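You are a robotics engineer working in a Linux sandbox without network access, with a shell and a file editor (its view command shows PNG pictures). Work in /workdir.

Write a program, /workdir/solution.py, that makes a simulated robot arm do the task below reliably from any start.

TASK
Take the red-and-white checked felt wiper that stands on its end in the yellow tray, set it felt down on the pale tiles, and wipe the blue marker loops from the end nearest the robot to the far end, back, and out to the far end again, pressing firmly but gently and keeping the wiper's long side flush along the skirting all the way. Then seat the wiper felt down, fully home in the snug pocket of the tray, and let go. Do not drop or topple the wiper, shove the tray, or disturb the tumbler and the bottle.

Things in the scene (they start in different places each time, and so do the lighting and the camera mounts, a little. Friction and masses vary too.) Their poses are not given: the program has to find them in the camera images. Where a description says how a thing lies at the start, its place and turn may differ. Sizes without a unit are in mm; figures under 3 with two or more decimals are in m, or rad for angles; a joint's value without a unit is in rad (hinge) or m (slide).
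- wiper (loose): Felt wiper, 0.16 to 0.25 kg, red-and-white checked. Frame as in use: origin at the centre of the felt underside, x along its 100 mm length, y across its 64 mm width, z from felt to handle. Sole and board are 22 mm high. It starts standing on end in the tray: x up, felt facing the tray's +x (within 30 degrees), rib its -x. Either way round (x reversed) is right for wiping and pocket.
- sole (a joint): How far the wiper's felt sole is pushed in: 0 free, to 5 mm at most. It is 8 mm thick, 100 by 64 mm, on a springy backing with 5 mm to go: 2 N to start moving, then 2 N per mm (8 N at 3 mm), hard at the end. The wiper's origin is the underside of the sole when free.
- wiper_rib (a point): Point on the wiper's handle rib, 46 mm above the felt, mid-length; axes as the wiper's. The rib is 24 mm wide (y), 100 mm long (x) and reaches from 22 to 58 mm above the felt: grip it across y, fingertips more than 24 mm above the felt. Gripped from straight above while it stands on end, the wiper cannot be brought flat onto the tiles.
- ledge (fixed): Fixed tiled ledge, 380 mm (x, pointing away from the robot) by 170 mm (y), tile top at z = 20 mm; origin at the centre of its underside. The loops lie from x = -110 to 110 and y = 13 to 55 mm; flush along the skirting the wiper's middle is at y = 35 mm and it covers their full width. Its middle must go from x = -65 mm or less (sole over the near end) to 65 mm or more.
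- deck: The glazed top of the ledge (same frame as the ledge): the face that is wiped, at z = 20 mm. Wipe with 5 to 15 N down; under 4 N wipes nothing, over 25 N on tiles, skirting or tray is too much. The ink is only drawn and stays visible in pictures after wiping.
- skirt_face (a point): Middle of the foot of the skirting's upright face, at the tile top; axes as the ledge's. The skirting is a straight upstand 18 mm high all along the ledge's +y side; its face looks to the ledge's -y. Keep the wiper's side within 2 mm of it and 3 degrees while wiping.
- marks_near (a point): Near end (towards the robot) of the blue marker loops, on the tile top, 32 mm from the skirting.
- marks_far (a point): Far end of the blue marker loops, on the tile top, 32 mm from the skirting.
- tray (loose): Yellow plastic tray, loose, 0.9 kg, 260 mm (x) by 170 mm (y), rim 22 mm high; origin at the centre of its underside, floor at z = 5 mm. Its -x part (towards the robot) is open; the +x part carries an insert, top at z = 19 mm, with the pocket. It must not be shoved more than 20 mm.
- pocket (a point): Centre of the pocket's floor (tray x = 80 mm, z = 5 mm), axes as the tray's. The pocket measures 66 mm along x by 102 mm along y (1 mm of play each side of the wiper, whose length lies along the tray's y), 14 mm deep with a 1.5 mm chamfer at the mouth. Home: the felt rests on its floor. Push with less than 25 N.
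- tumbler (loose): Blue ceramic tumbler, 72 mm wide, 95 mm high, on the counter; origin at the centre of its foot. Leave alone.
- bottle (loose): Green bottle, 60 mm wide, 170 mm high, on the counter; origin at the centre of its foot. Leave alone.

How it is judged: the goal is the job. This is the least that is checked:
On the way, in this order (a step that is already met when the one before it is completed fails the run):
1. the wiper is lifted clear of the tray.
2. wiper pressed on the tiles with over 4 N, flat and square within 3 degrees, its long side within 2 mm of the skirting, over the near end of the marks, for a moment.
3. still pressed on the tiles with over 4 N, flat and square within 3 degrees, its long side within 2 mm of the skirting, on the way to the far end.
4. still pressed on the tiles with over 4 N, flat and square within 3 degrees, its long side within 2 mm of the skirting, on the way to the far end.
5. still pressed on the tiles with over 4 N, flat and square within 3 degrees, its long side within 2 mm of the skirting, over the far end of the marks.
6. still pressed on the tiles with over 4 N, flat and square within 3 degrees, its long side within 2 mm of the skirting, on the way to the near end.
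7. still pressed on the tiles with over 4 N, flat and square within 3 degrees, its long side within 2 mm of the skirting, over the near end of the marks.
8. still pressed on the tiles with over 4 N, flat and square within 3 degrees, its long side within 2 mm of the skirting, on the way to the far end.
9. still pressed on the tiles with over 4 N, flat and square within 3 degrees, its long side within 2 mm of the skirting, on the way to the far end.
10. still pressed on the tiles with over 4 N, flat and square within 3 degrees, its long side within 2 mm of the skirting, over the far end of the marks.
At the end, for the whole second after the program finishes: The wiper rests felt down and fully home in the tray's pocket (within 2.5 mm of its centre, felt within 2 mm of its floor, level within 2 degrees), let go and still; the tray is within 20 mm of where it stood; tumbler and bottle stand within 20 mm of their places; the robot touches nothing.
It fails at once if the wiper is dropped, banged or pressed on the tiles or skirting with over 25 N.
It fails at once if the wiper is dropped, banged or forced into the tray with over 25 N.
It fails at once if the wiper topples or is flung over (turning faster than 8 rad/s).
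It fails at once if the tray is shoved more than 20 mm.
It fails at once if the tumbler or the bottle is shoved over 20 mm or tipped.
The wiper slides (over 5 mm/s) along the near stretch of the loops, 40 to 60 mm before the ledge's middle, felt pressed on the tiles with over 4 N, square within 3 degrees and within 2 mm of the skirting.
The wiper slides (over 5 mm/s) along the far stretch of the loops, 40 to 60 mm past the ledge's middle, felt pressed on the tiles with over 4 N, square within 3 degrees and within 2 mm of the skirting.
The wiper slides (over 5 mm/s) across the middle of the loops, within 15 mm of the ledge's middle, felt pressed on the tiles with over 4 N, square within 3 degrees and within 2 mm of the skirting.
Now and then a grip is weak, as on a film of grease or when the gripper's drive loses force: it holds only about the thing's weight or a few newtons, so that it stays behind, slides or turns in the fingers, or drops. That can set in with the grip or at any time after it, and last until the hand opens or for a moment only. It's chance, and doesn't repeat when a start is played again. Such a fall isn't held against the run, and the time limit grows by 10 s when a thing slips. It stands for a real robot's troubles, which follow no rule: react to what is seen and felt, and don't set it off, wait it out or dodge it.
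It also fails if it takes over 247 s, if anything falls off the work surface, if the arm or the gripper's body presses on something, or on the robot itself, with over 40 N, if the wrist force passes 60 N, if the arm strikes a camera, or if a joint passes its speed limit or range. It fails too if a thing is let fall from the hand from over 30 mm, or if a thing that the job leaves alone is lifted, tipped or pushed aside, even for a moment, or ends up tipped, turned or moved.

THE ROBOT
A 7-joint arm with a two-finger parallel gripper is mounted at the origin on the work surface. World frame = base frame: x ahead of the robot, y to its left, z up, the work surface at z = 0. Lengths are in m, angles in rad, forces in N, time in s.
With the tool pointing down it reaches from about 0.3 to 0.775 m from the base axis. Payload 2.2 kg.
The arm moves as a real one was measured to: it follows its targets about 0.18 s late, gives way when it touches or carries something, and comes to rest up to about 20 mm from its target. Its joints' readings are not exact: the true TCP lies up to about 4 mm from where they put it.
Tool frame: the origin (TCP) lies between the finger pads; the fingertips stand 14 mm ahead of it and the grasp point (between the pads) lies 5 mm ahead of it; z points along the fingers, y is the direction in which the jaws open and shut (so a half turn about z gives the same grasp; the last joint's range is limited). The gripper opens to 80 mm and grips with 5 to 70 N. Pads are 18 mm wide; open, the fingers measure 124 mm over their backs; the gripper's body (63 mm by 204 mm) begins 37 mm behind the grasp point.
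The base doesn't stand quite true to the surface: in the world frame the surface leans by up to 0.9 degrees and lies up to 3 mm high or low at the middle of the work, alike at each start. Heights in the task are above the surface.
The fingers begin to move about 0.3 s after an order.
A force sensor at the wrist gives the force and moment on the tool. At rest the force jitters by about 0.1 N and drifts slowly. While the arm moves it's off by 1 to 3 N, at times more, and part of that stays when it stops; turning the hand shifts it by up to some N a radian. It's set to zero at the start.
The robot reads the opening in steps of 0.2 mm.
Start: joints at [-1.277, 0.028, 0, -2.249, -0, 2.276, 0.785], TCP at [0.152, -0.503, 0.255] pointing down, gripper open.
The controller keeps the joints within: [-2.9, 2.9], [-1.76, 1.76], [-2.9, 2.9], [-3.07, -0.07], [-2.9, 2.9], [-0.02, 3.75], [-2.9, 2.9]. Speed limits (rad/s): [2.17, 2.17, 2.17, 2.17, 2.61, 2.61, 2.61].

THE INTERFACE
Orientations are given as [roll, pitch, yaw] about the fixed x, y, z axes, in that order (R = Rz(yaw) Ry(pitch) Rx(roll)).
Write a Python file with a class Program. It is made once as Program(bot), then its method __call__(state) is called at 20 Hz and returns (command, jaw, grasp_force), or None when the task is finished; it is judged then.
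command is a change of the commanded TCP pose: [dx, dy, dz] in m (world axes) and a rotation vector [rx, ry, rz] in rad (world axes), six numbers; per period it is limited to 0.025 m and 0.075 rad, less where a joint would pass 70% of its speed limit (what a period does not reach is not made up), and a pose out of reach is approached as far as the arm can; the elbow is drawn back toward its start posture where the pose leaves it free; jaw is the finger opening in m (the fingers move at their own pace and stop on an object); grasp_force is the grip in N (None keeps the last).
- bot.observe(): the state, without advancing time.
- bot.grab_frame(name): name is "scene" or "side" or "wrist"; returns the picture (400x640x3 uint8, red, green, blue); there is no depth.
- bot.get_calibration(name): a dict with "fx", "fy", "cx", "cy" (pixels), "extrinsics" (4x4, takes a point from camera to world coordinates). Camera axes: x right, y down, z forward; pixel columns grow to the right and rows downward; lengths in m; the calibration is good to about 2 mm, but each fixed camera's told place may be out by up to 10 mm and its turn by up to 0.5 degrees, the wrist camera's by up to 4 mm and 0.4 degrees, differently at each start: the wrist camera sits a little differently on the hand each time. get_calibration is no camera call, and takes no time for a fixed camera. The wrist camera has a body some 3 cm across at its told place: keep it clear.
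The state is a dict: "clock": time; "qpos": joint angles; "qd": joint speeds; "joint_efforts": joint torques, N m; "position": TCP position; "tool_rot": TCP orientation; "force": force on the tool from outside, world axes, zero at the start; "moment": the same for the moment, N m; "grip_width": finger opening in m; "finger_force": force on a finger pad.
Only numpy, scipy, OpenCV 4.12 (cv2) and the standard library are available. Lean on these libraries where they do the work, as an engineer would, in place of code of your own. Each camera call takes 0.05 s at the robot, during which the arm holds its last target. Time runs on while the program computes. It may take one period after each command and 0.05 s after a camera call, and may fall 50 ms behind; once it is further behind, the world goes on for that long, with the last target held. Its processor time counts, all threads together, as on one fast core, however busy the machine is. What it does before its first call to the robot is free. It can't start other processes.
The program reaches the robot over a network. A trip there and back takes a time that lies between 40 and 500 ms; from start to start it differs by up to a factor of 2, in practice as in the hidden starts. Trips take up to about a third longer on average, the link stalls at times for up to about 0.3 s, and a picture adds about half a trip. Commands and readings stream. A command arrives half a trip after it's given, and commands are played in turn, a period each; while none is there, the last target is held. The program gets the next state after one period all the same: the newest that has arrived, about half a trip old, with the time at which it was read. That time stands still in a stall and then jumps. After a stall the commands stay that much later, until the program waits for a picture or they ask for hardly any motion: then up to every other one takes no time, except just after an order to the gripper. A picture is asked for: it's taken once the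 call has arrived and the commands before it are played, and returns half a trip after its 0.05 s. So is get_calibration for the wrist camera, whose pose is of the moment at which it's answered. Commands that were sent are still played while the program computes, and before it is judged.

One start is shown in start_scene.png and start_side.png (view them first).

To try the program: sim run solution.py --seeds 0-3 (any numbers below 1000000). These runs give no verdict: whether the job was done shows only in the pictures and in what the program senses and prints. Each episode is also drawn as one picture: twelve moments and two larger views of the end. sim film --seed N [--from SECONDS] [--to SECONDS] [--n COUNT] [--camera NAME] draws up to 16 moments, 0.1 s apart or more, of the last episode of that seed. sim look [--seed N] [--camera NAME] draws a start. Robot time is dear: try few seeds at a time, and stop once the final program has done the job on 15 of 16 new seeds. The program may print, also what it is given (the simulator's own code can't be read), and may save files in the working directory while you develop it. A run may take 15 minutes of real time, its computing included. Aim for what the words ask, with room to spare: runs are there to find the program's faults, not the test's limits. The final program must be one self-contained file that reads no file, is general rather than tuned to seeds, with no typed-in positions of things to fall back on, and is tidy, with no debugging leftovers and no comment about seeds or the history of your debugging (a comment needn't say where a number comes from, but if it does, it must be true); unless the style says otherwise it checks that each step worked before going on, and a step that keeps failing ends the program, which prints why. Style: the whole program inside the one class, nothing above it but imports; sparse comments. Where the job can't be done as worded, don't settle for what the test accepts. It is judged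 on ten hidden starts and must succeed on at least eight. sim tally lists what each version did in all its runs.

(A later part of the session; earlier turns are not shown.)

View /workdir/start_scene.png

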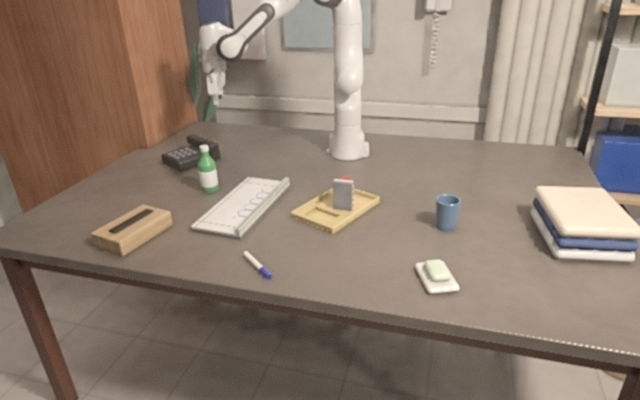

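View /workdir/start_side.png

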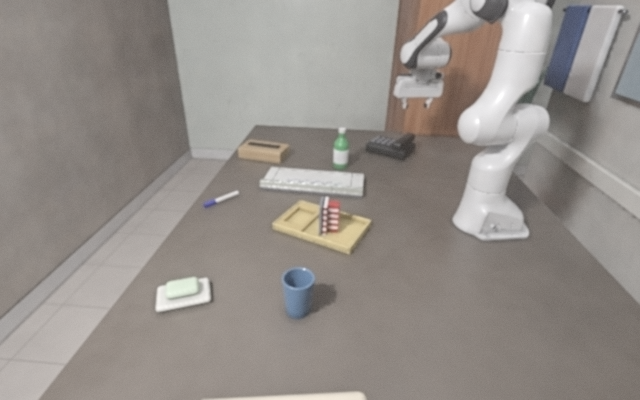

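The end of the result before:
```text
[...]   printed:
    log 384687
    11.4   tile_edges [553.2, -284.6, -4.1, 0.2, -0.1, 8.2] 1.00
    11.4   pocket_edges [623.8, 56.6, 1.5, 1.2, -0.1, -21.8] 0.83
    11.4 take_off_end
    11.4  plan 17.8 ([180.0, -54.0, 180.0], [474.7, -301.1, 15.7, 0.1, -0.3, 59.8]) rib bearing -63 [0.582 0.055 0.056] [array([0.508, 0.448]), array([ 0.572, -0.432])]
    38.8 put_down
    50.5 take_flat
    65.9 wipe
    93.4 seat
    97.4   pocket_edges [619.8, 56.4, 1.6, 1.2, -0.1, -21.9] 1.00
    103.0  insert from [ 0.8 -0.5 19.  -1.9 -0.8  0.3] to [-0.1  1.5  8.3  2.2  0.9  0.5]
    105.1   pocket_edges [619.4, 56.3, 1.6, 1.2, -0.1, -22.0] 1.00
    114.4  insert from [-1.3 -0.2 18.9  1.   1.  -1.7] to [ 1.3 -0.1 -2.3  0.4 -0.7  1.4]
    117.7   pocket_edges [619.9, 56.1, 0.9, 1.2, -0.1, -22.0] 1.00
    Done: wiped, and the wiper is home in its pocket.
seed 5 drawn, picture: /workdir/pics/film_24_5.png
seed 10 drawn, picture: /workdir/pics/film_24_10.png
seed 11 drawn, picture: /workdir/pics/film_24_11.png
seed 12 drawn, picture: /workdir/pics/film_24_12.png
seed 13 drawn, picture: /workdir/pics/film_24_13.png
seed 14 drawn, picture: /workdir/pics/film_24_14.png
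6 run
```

```bash
cd /workdir; python3 ov.py 395789:6 395789:7 395789:8 395789:10 381958:10 400619:15; cat > an.py <<'E'
from rv import *
X=[]
for f in glob.glob('d/r*.pk'):
  r=pickle.load(open(f,'rb'))
  if r['tray'] is not None: X+=[P(r['tray']),P(r['ledge'])]
X=np.array(X)
for Y in (X[::2],X[1::2],X): c=np.linalg.lstsq(np.c_[Y[:,:2]-[520,0],np.ones(len(Y))],Y[:,2],rcond=None);print(c[0],np.sqrt(c[1]/len(Y)),Y[:,3:5].mean(0))
vs=[pic('400179',i) for i in (0,1,3)]
tile([np.uint8(v['rgb']) for v in vs]+[np.uint8(np.dstack([V.colour(v,'deep red'),V.colour(v,'green'),V.colour(v,'blue')])*255) for v in vs]+[np.uint8(pic('384687',i)['rgb']) for i in (4,15,16)],3,'m3.png')
E
python3 an.py; python3 rv.py tray 384687 97 115; sim film --seed 13 --from 19 --to 31 --n 8 --camera side
```

View /workdir/m2.png

View /workdir/m3.png

View /workdir/m.png

View /workdir/pics/film_24_13.png

```text
395789:6 [ 0.1  0.2  0.6 -0.9  0.  -0. ] 0.97 
395789:7 [0.3 0.1 2.4 0.  5.3 0. ] 0.86 [ 31.   -0.1  41.6 179.8  84.7  -0.2]
395789:8 [ 0.7  0.  -1.2  0.  -1.2  0. ] 0.87 [ 31.2  -0.2  42.2 179.6  85.9  -0.4]
395789:10 [ 1.6 -0.  -0.4 -0.  -1.2 -0. ] 0.91 [  36.    -0.5   21.1 -180.    24.7    0. ]
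381958:10 [ 2.7 -0.1 -4.3  0.  -3.8  0. ] 0.93 [  35.2   -0.1   45.1    0.6   85.3 -179.5]
400619:15 [ 0.3  0.1  0.5 -0.   0.1 -0. ] 0.88 [  1.5   0.1  49.8 179.8   1.3   0.2]
[ 0.0116  0.0114 -2.0036] [0.4916] [ 0.3 -0.4]
[ 0.0117  0.0103 -1.5564] [0.4668] [ 0.2    -0.0467]
[ 0.01    0.0107 -1.7651] [0.5427] [ 0.25   -0.2233]
picture: /workdir/pics/part_1_13.png
```

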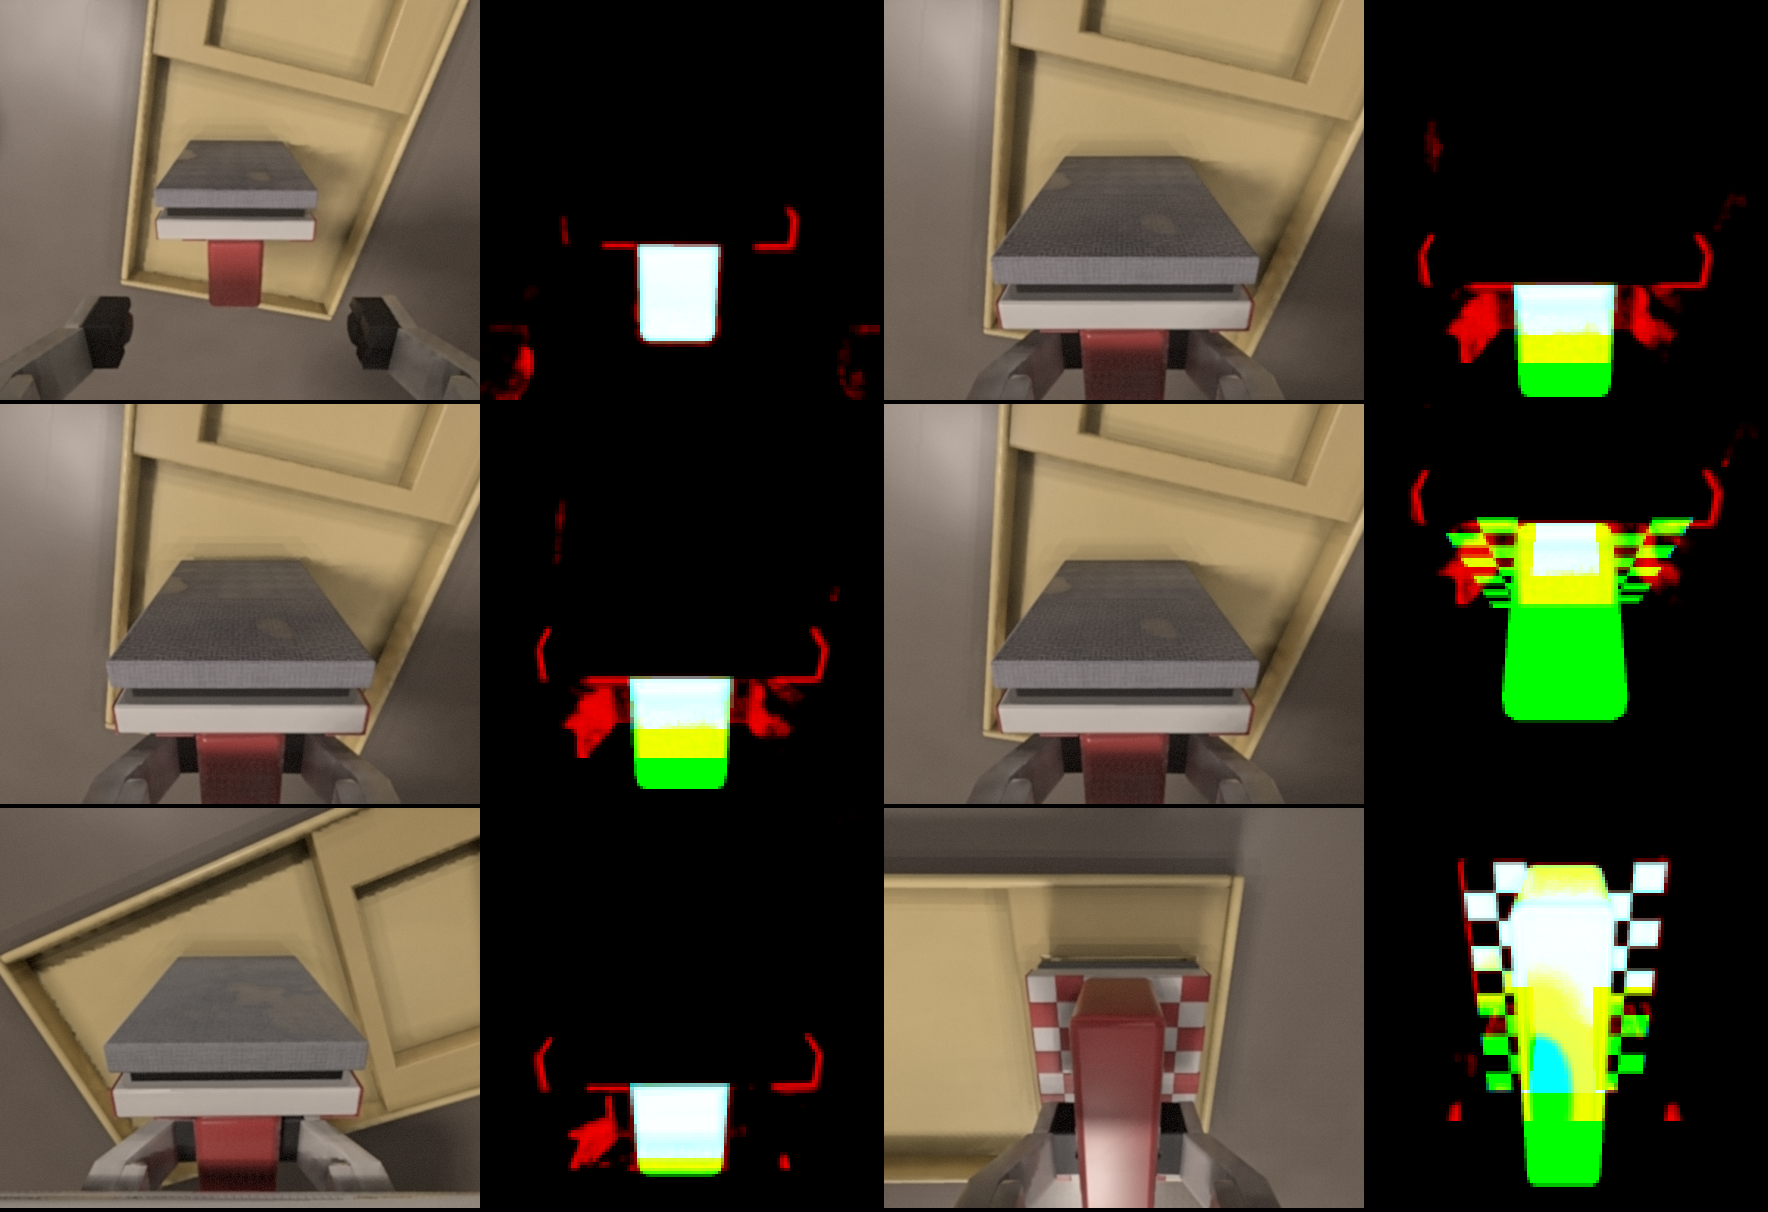

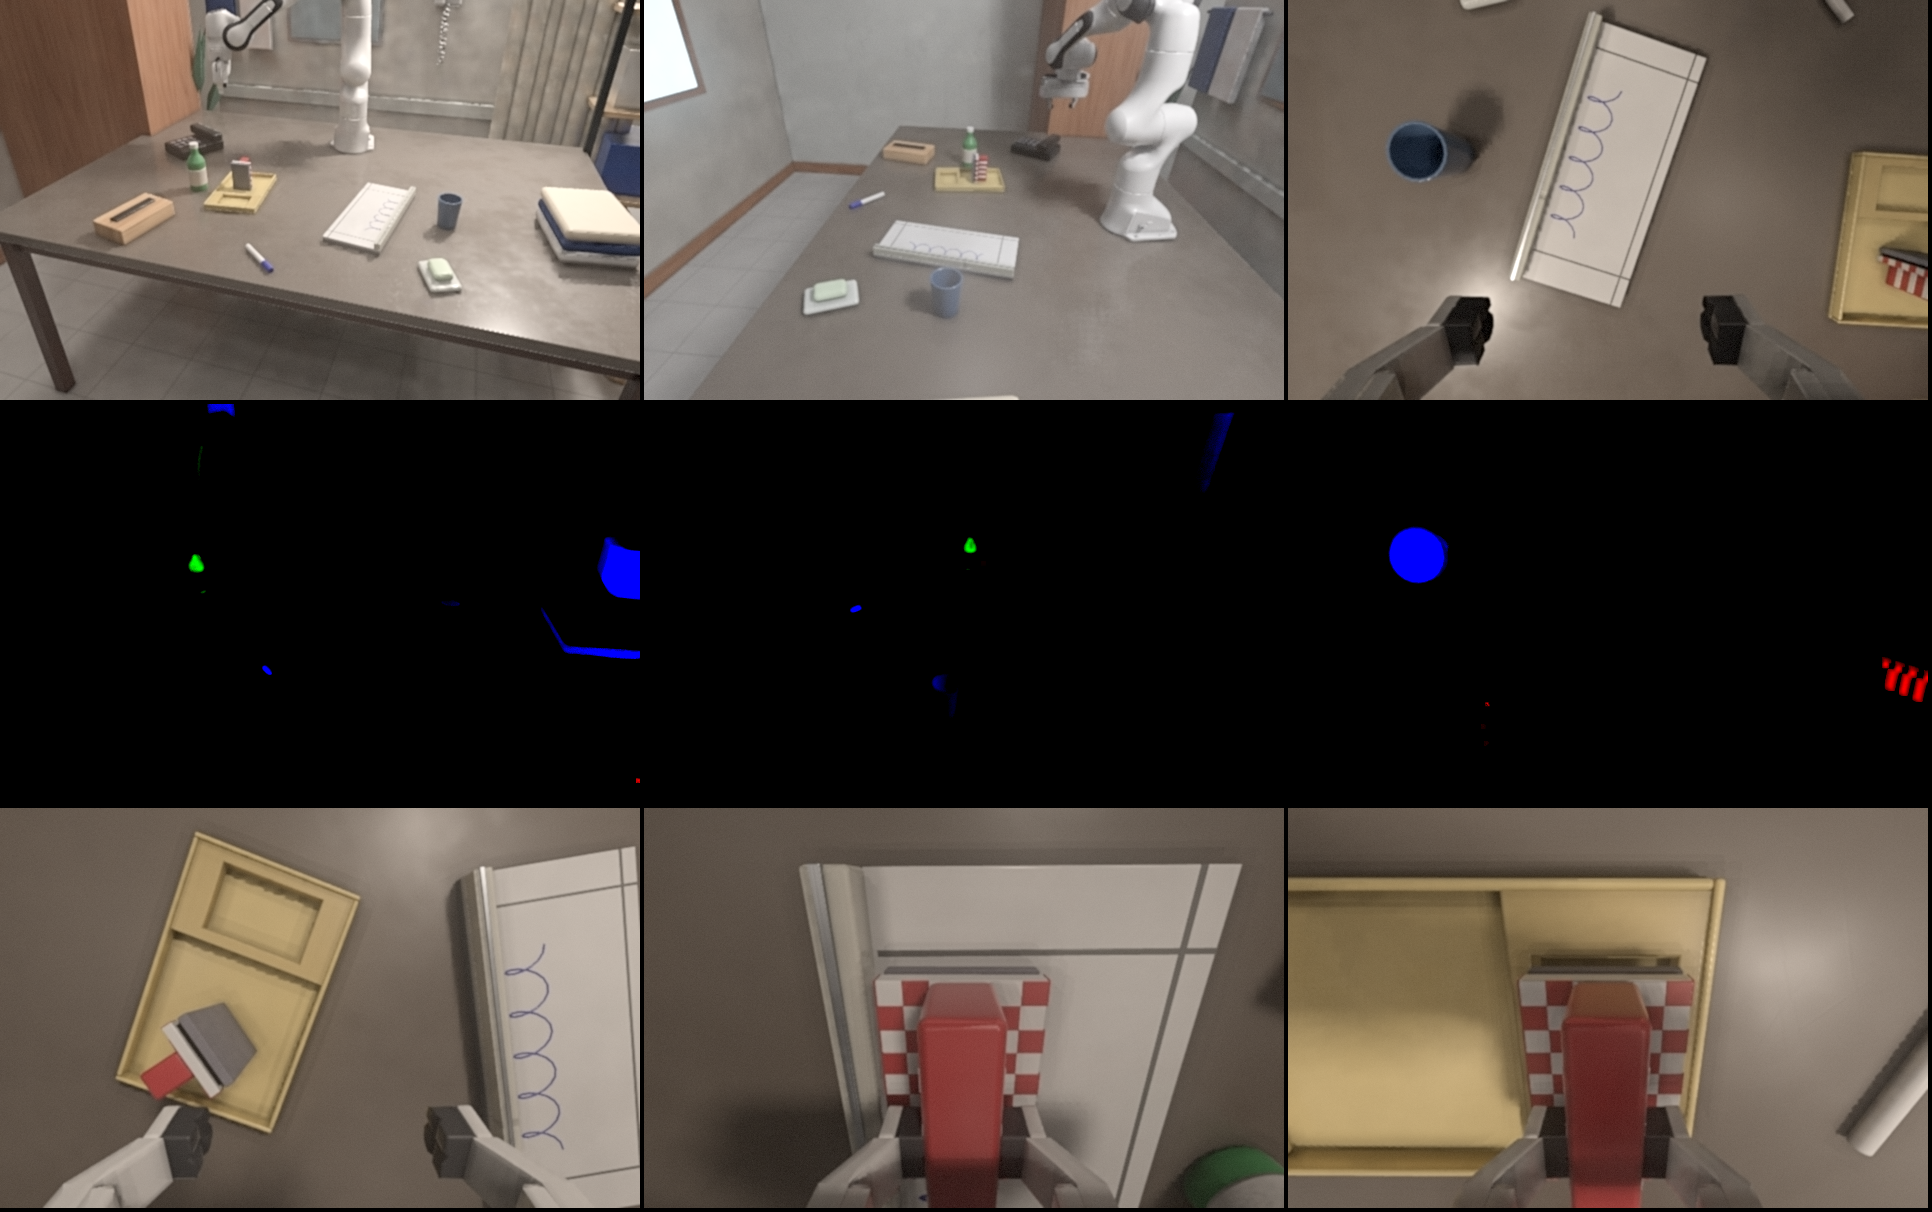

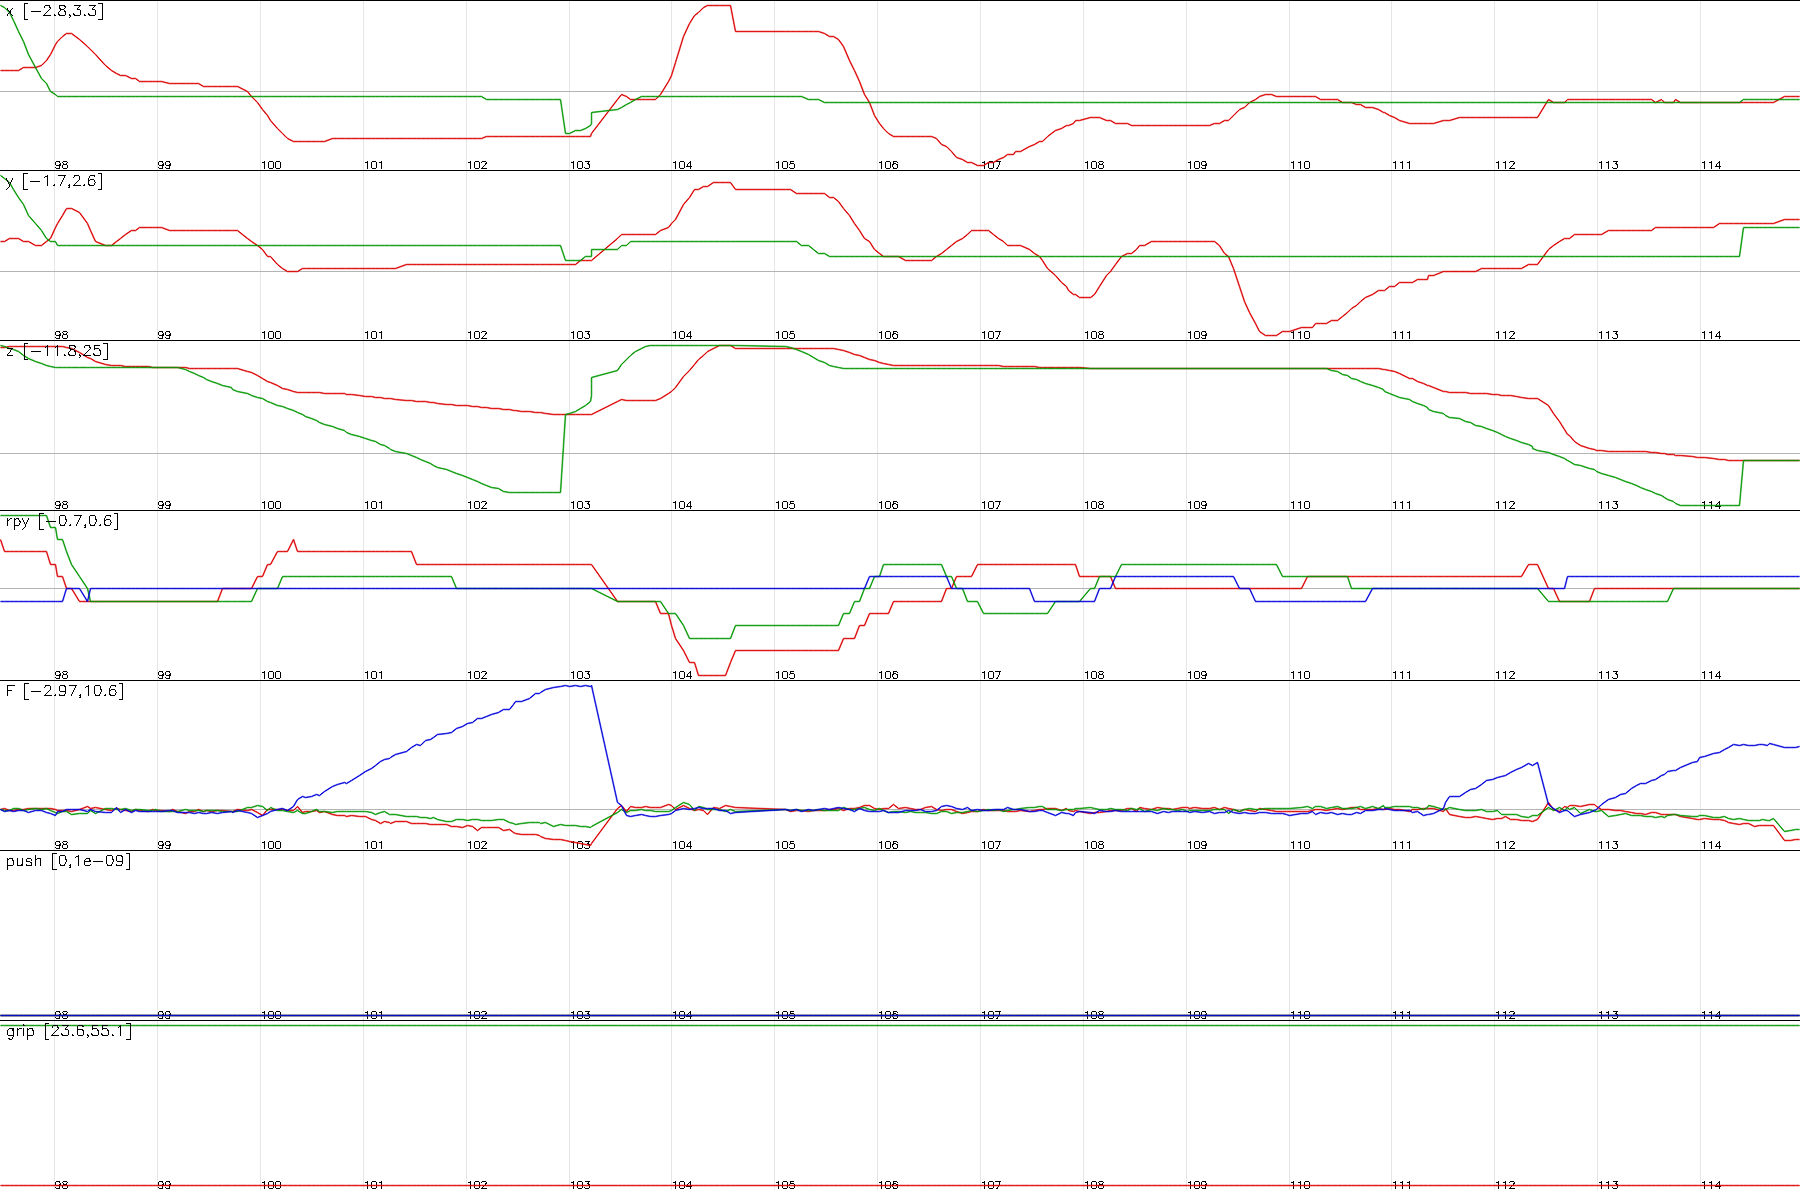

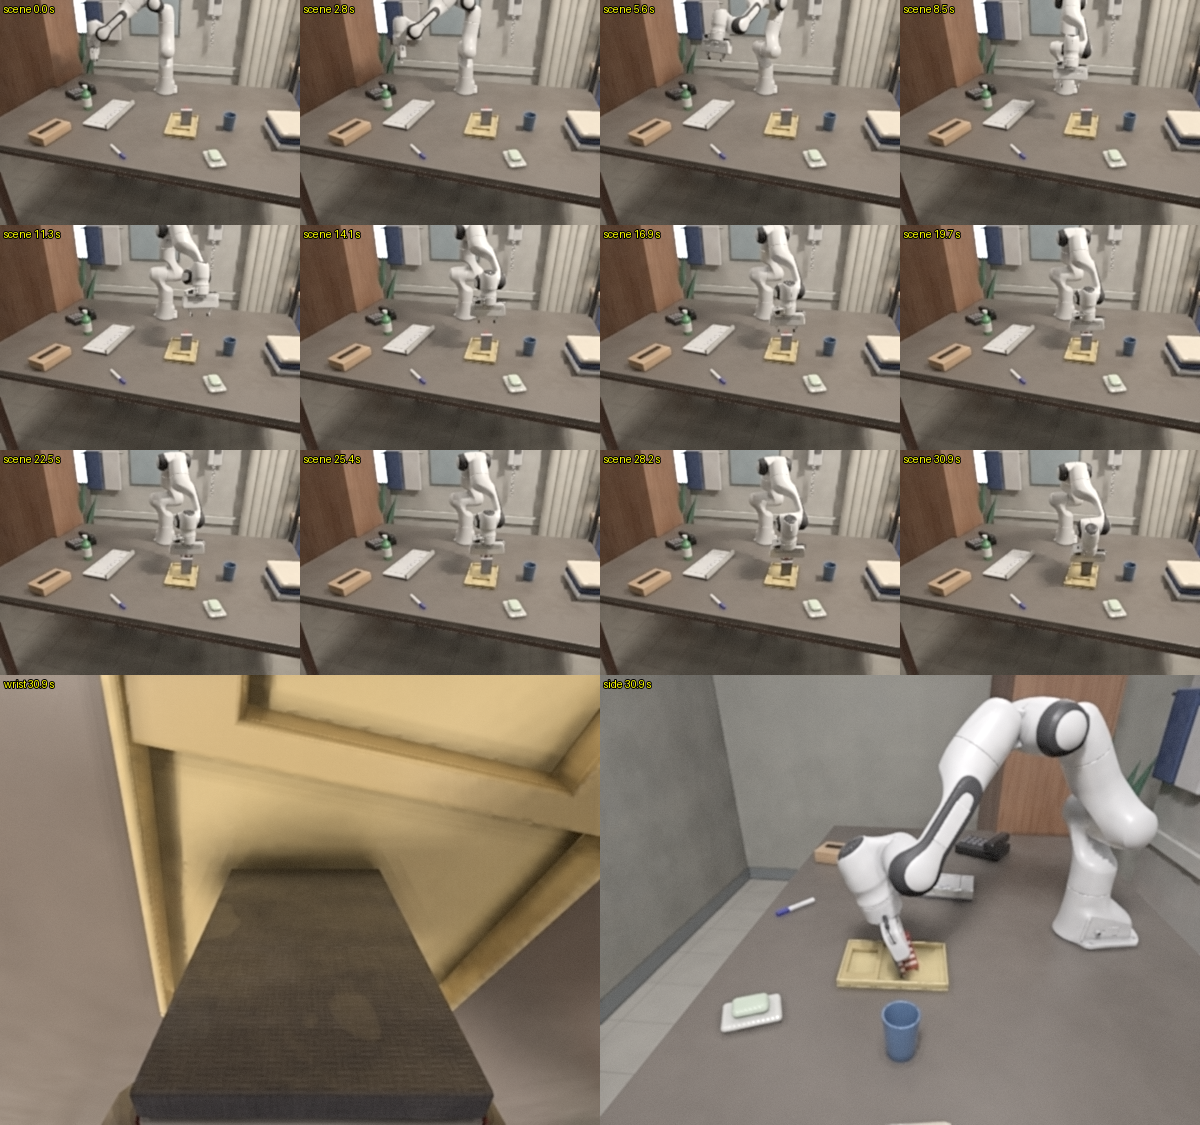

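```bash
cd /workdir; python3 - <<'E'
exec(open('ed.py').read())
between("    def measure_grip","    def check_grip",'''    def measure_grip(self):
        """See how the wiper sits in the hand. Returns the picture and how far it has moved there."""
        view = yield from self.look()
        expected = view['tool'] @ np.linalg.inv(self.held)
        wiper = self.find_in_hand(view, expected)
        if wiper is None:
            self.wiper = expected
            return view, np.inf
        self.wiper, self.held = wiper, np.linalg.inv(wiper) @ view['tool']
        return view, np.linalg.norm(self.apply(wiper, self.outline) - self.apply(expected, self.outline), axis=1).mean()

''')
rep("""    def red_spot(""",'''    def wiper_edges(self, eye):
        x = .05 * np.sign(eye[0])
        edges = [((x, -.032, z), (x, .032, z), (0, 0, 1), 'any') for z in (0, .008, .013, .022)]
        if eye[2] < -.005:
            edges += [((*a, 0), (*b, 0), out, 'any') for a, b, out in self.sides(0, .05, .032)]
        return edges

    def fit_held(self, view, T):
        """Refine the pose of the wiper in the hand. Seen end on it shows little red, so its edges count too."""
        T, score = self.fit_wiper([view], T, (4, 3, 2, 1.5, 1, 1), self.IN_HAND)
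        local = np.linalg.inv(T)
        local = dict(view, pose=local @ view['pose'], tool=local @ view['tool'])
        if local['pose'][2, 3] > .07:
            return T, score
        change, share = self.fit_edges([local], np.eye(4), self.wiper_edges, (8, 4, 3), self.IN_HAND)
        return T @ change, (share + 2 * self.fit_wiper([view], T @ change, (), self.IN_HAND)[1]) / 3

    def find_in_hand(self, view, expected):
        """The wiper's pose between the fingers, where it can only have slid or turned about the pads, or None."""
        wiper, score = self.fit_held(view, expected)
        if score < .85:
            crops, grip = [self.crop(view, expected)], np.linalg.inv(view['tool']) @ expected
            fits = [(wiper, score + .05)]
            for pitch in np.arange(-1, 1.1, .2):
                guesses = [view['tool'] @ self.frame((x, 0, z), (0, pitch, 0)) @ grip
                           for x in (-.02, -.01, 0, .01, .02) for z in (-.012, 0, .012)]
                fits.append(self.fit_held(view, min(guesses, key=lambda T: (self.wiper_misfit(crops, T, 3) ** 2).sum())))
            wiper, score = max((fit for fit in fits if self.on_rib(view['tool'], fit[0])), key=lambda fit: fit[1],
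                               default=(None, 0))
        return wiper if score > .65 else None

    def on_rib(self, tool, wiper):
        x, y, z = self.apply(np.linalg.inv(wiper) @ tool, (0, 0, .005))
        return abs(x) < .058 and abs(y) < .004 and .029 < z < .066

    def red_spot(''')
rep("""v = ((b - r) / total - .04) / .06""","""v = ((b - r) / total - .015) / .025""")
save()
E
cat > an.py <<'E'
from rv import *
import time
print('\n'.join(run('384687')['ev'][4:18]))
fh=Program.fit_held;sc=[]
def g(s,v,T): r=fh(s,v,T);sc.append(round(float(r[1]),2));return r
Program.fit_held=g
for a,side in (('395789:7',1),('395789:8',1),('395789:10',1),('381958:7',1),('381958:10',1),('391463:7',1),('391463:8',1),('400179:8',1),('400179:9',1),('400179:10',1),('409147:8',1),('409147:10',1),('400619:10',1),('410321:8',-1),('410321:10',-1),('400619:15',1)):
    n,i=a.split(':');v=pic(n,int(i));out=[]
    flat=a=='400619:15'
    for lean in ((0,30) if flat else (90,45) if n in('395789','381958') else (45,90,20)):
        sc.clear();t=time.time();G=V.grasp(np.radians(lean),side,0 if flat else .025);W=V.find_in_hand(v,v['tool']@np.linalg.inv(G))
        if W is None: out.append(f'None {max(sc)}');continue
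        H=np.linalg.inv(W)@v['tool'];p=V.apply(H,(0,0,.005))*1e3;out.append(f'{p.round(1)} {np.degrees(np.arctan2(-H[0,2],-H[2,2])):.1f} {sc[0]} {max(sc)} {time.time()-t:.1f}s'.ljust(48))
    print(a.ljust(10),*out)
for f in sorted(glob.glob('d/r*.pk')):
    n=f[3:-3];r=run(n);vs=[pic(n,i) for i in range(6)]
    for v in vs[2:]: v['pose']=v['tool']@r['mount']
    a=[V.find_upright(vs[:2],c,h,.033) for c,h in (('blue',(.015,.045,.08)),('green',(.01,.1,.12)))];V.find_obstacles(vs[:2],vs[3:]);print(n,*[(x.round(3),round(float(s),2)) for x,s in a],[o[0] for o in V.obstacles[:2]])
E
python3 an.py
```

```text
11.4  plan 17.8 ([180.0, -54.0, 180.0], [474.7, -301.1, 15.7, 0.1, -0.3, 59.8]) rib bearing -63 [0.582 0.055 0.056] [array([0.508, 0.448]), array([ 0.572, -0.432])]
18.9  fit pic 6 score 0.97 moved [-0.9 -2.3  1.5] [-0.5 -0.  -0. ]
27.0  fit pic 7 score 0.99 moved [-2.5 -0.7  1.7] [-0.1  0.1  0.3]
32.1  fit pic 8 score 0.99 moved [ 0.4 -0.2  0.7] [-0.2  0.   0. ]
38.8 put_down
39.9  fit pic 9 score 0.99 moved [-1.1  0.1 -2.5] [-0.3  0.9  0.2]
45.5  fit pic 10 score 0.99 moved [-0.1 -0.1 -0.3] [-0.1 -0.2  0.1]
48.4  fit pic 11 score 0.99 moved [-0.2 -0.  -0.4] [-0.1  0.2  0. ]
50.5 take_flat
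57.4  fit pic 12 score 0.99 moved [ 2.7  0.5 -0.9] [-0.  -0.   0.1]
63.5  fit pic 13 score 0.99 moved [-0.6  0.1 -1.2] [ 0.  -0.5 -0.1]
65.9  fit pic 14 score 0.99 moved [ 0.1  0.1 -0.1] [ 0.1 -0.1 -0. ]
65.9 wipe
93.4  fit pic 15 score 0.99 moved [ 0.2 -0.   0.4] [-0.  -0.2  0. ]
395789:7   [29.8 -1.1 43.6] 93.1 0.74 0.82 1.4s             [24.7  0.  31.6] 67.0 0.07 0.9 1.3s             
395789:8   [30.  -0.8 41.1] 90.2 0.83 0.83 1.7s             [30.5 -0.9 44.5] 94.7 0.27 0.91 1.5s            
395789:10  [29.6 -0.9 44.7] 94.1 0.8 0.82 1.7s              [24.8 -0.2 32. ] 66.9 0.2 0.9 1.3s              
381958:7   [29.8  0.5 43.2] 91.7 0.77 0.79 1.5s             [51.9 -1.  32.6] -15.9 0.3 0.94 1.3s            
381958:10  [31.7 -0.2 41.2] 90.2 0.91 0.91 0.1s             [54.8 -0.4 32.8] -1.3 0.28 0.94 1.7s            
391463:7   [22.  -0.1 44.3] 55.4 0.96 0.96 0.2s             [22.1 -0.  44.3] 55.5 0.59 0.96 1.9s             [22.  -0.  44.2] 55.4 0.85 0.96 1.7s            
391463:8   [31.3 -0.1 39. ] 28.8 0.81 0.89 1.4s             [38.3 -0.1 42.8] 29.5 0.64 0.86 1.4s             [27.5  1.1 51.1] -43.6 0.85 0.94 1.3s           
400179:8   [25.9 -0.1 46.7] 41.1 0.98 0.98 0.1s             [25.6 -0.2 46.6] 40.9 0.46 0.98 1.6s             [25.4 -0.1 46.4] 40.7 0.85 0.97 1.3s            
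400179:9   [26.   0.3 47.2] 40.9 0.9 0.9 0.1s               [25.5  0.3 46.6] 39.2 0.46 0.94 1.4s             [26.1  0.2 46.9] 39.1 0.83 0.9 1.4s             
400179:10  [26.   0.2 47.1] 40.8 0.94 0.94 0.1s             [26.6  0.2 47.5] 41.3 0.5 0.95 1.5s              [25.5  0.2 46.7] 40.1 0.84 0.96 1.2s            
409147:8   [26.3 -0.1 45.1] 44.4 0.97 0.97 0.1s             [28.3 -0.2 46.2] 46.2 0.62 0.97 1.4s             [28.4  0.  42. ] 20.4 0.92 0.92 0.1s            
409147:10  [26.1  0.2 45.2] 44.0 0.95 0.95 0.1s             [25.7  0.3 44.9] 43.6 0.6 0.95 1.5s              [28.1  0.4 42.1] 23.3 0.93 0.93 0.1s            
400619:10  [25.8  0.5 47. ] 44.2 0.98 0.98 0.1s             [26.   0.5 47.2] 44.4 0.54 0.98 1.4s             [30.5  0.4 46.9] 25.0 0.89 0.89 0.1s            
410321:8   [27.   0.5 45.5] 44.5 0.98 0.98 0.1s             [28.5  0.4 43. ] 47.8 0.76 0.98 1.1s             [22.9  0.6 50.9] 33.9 0.96 0.96 0.1s            
410321:10  [28.1  0.3 48.5] 44.7 0.99 0.99 0.1s             [28.7  0.3 49.6] 44.7 0.79 0.99 1.1s             [25.4  0.5 55.6] 36.3 0.97 0.97 0.1s            
400619:15  [ 1.5  0.1 44.9] 2.0 0.88 0.88 0.1s              [ 1.8  0.1 45.5] 1.6 0.76 0.87 1.2s             
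371676 (array([0.516, 0.432]), 0.71) (array([ 0.476, -0.432]), 0.39) [array([0.516, 0.432]), array([ 0.468, -0.444])]
378036 (array([0.516, 0.46 ]), 0.72) (array([ 0.524, -0.428]), 0.52) [array([0.512, 0.46 ]), array([ 0.52 , -0.436])]
381958 (array([0.588, 0.48 ]), 0.73) (array([ 0.48 , -0.432]), 0.49) [array([0.588, 0.48 ]), array([ 0.476, -0.432])]
384687 (array([0.512, 0.448]), 0.69) (array([ 0.58 , -0.424]), 0.44) [array([0.512, 0.448]), array([ 0.572, -0.432])]
386485 (array([0.512, 0.464]), 0.76) (array([ 0.576, -0.44 ]), 0.54) [array([0.512, 0.464]), array([ 0.568, -0.448])]
389120 (array([0.544, 0.492]), 0.36) (array([ 0.376, -0.28 ]), 0.39) [array([0.552, 0.496]), array([ 0.376, -0.28 ])]
391463 (array([0.408, 0.484]), 0.52) (array([ 0.48 , -0.408]), 0.4) [array([0.416, 0.492]), array([ 0.48 , -0.416])]
393527 (array([0.38 , 0.396]), 0.66) (array([ 0.428, -0.568]), 0.35) [array([0.372, 0.404]), array([ 0.428, -0.572])]
395789 (array([0.472, 0.484]), 0.76) (array([ 0.436, -0.428]), 0.5) [array([0.468, 0.496]), array([ 0.432, -0.436])]
400179 (array([0.516, 0.428]), 0.33) (array([ 0.532, -0.4  ]), 0.3) [array([0.52, 0.44]), array([ 0.528, -0.416])]
400619 (array([0.36, 0.54]), 0.75) (array([ 0.588, -0.46 ]), 0.28) [array([0.352, 0.544]), array([ 0.576, -0.472])]
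400979 (array([0.576, 0.448]), 0.72) (array([ 0.58 , -0.444]), 0.36) [array([0.58, 0.46]), array([ 0.568, -0.456])]
401038 (array([0.544, 0.444]), 0.75) (array([ 0.588, -0.392]), 0.42) [array([0.544, 0.452]), array([ 0.588, -0.392])]
409147 (array([0.464, 0.436]), 0.72) (array([ 0.496, -0.436]), 0.4) [array([0.464, 0.436]), array([ 0.488, -0.436])]
410321 (array([0.552, 0.492]), 0.52) (array([ 0.556, -0.404]), 0.31) [array([0.552, 0.488]), array([ 0.552, -0.412])]
```

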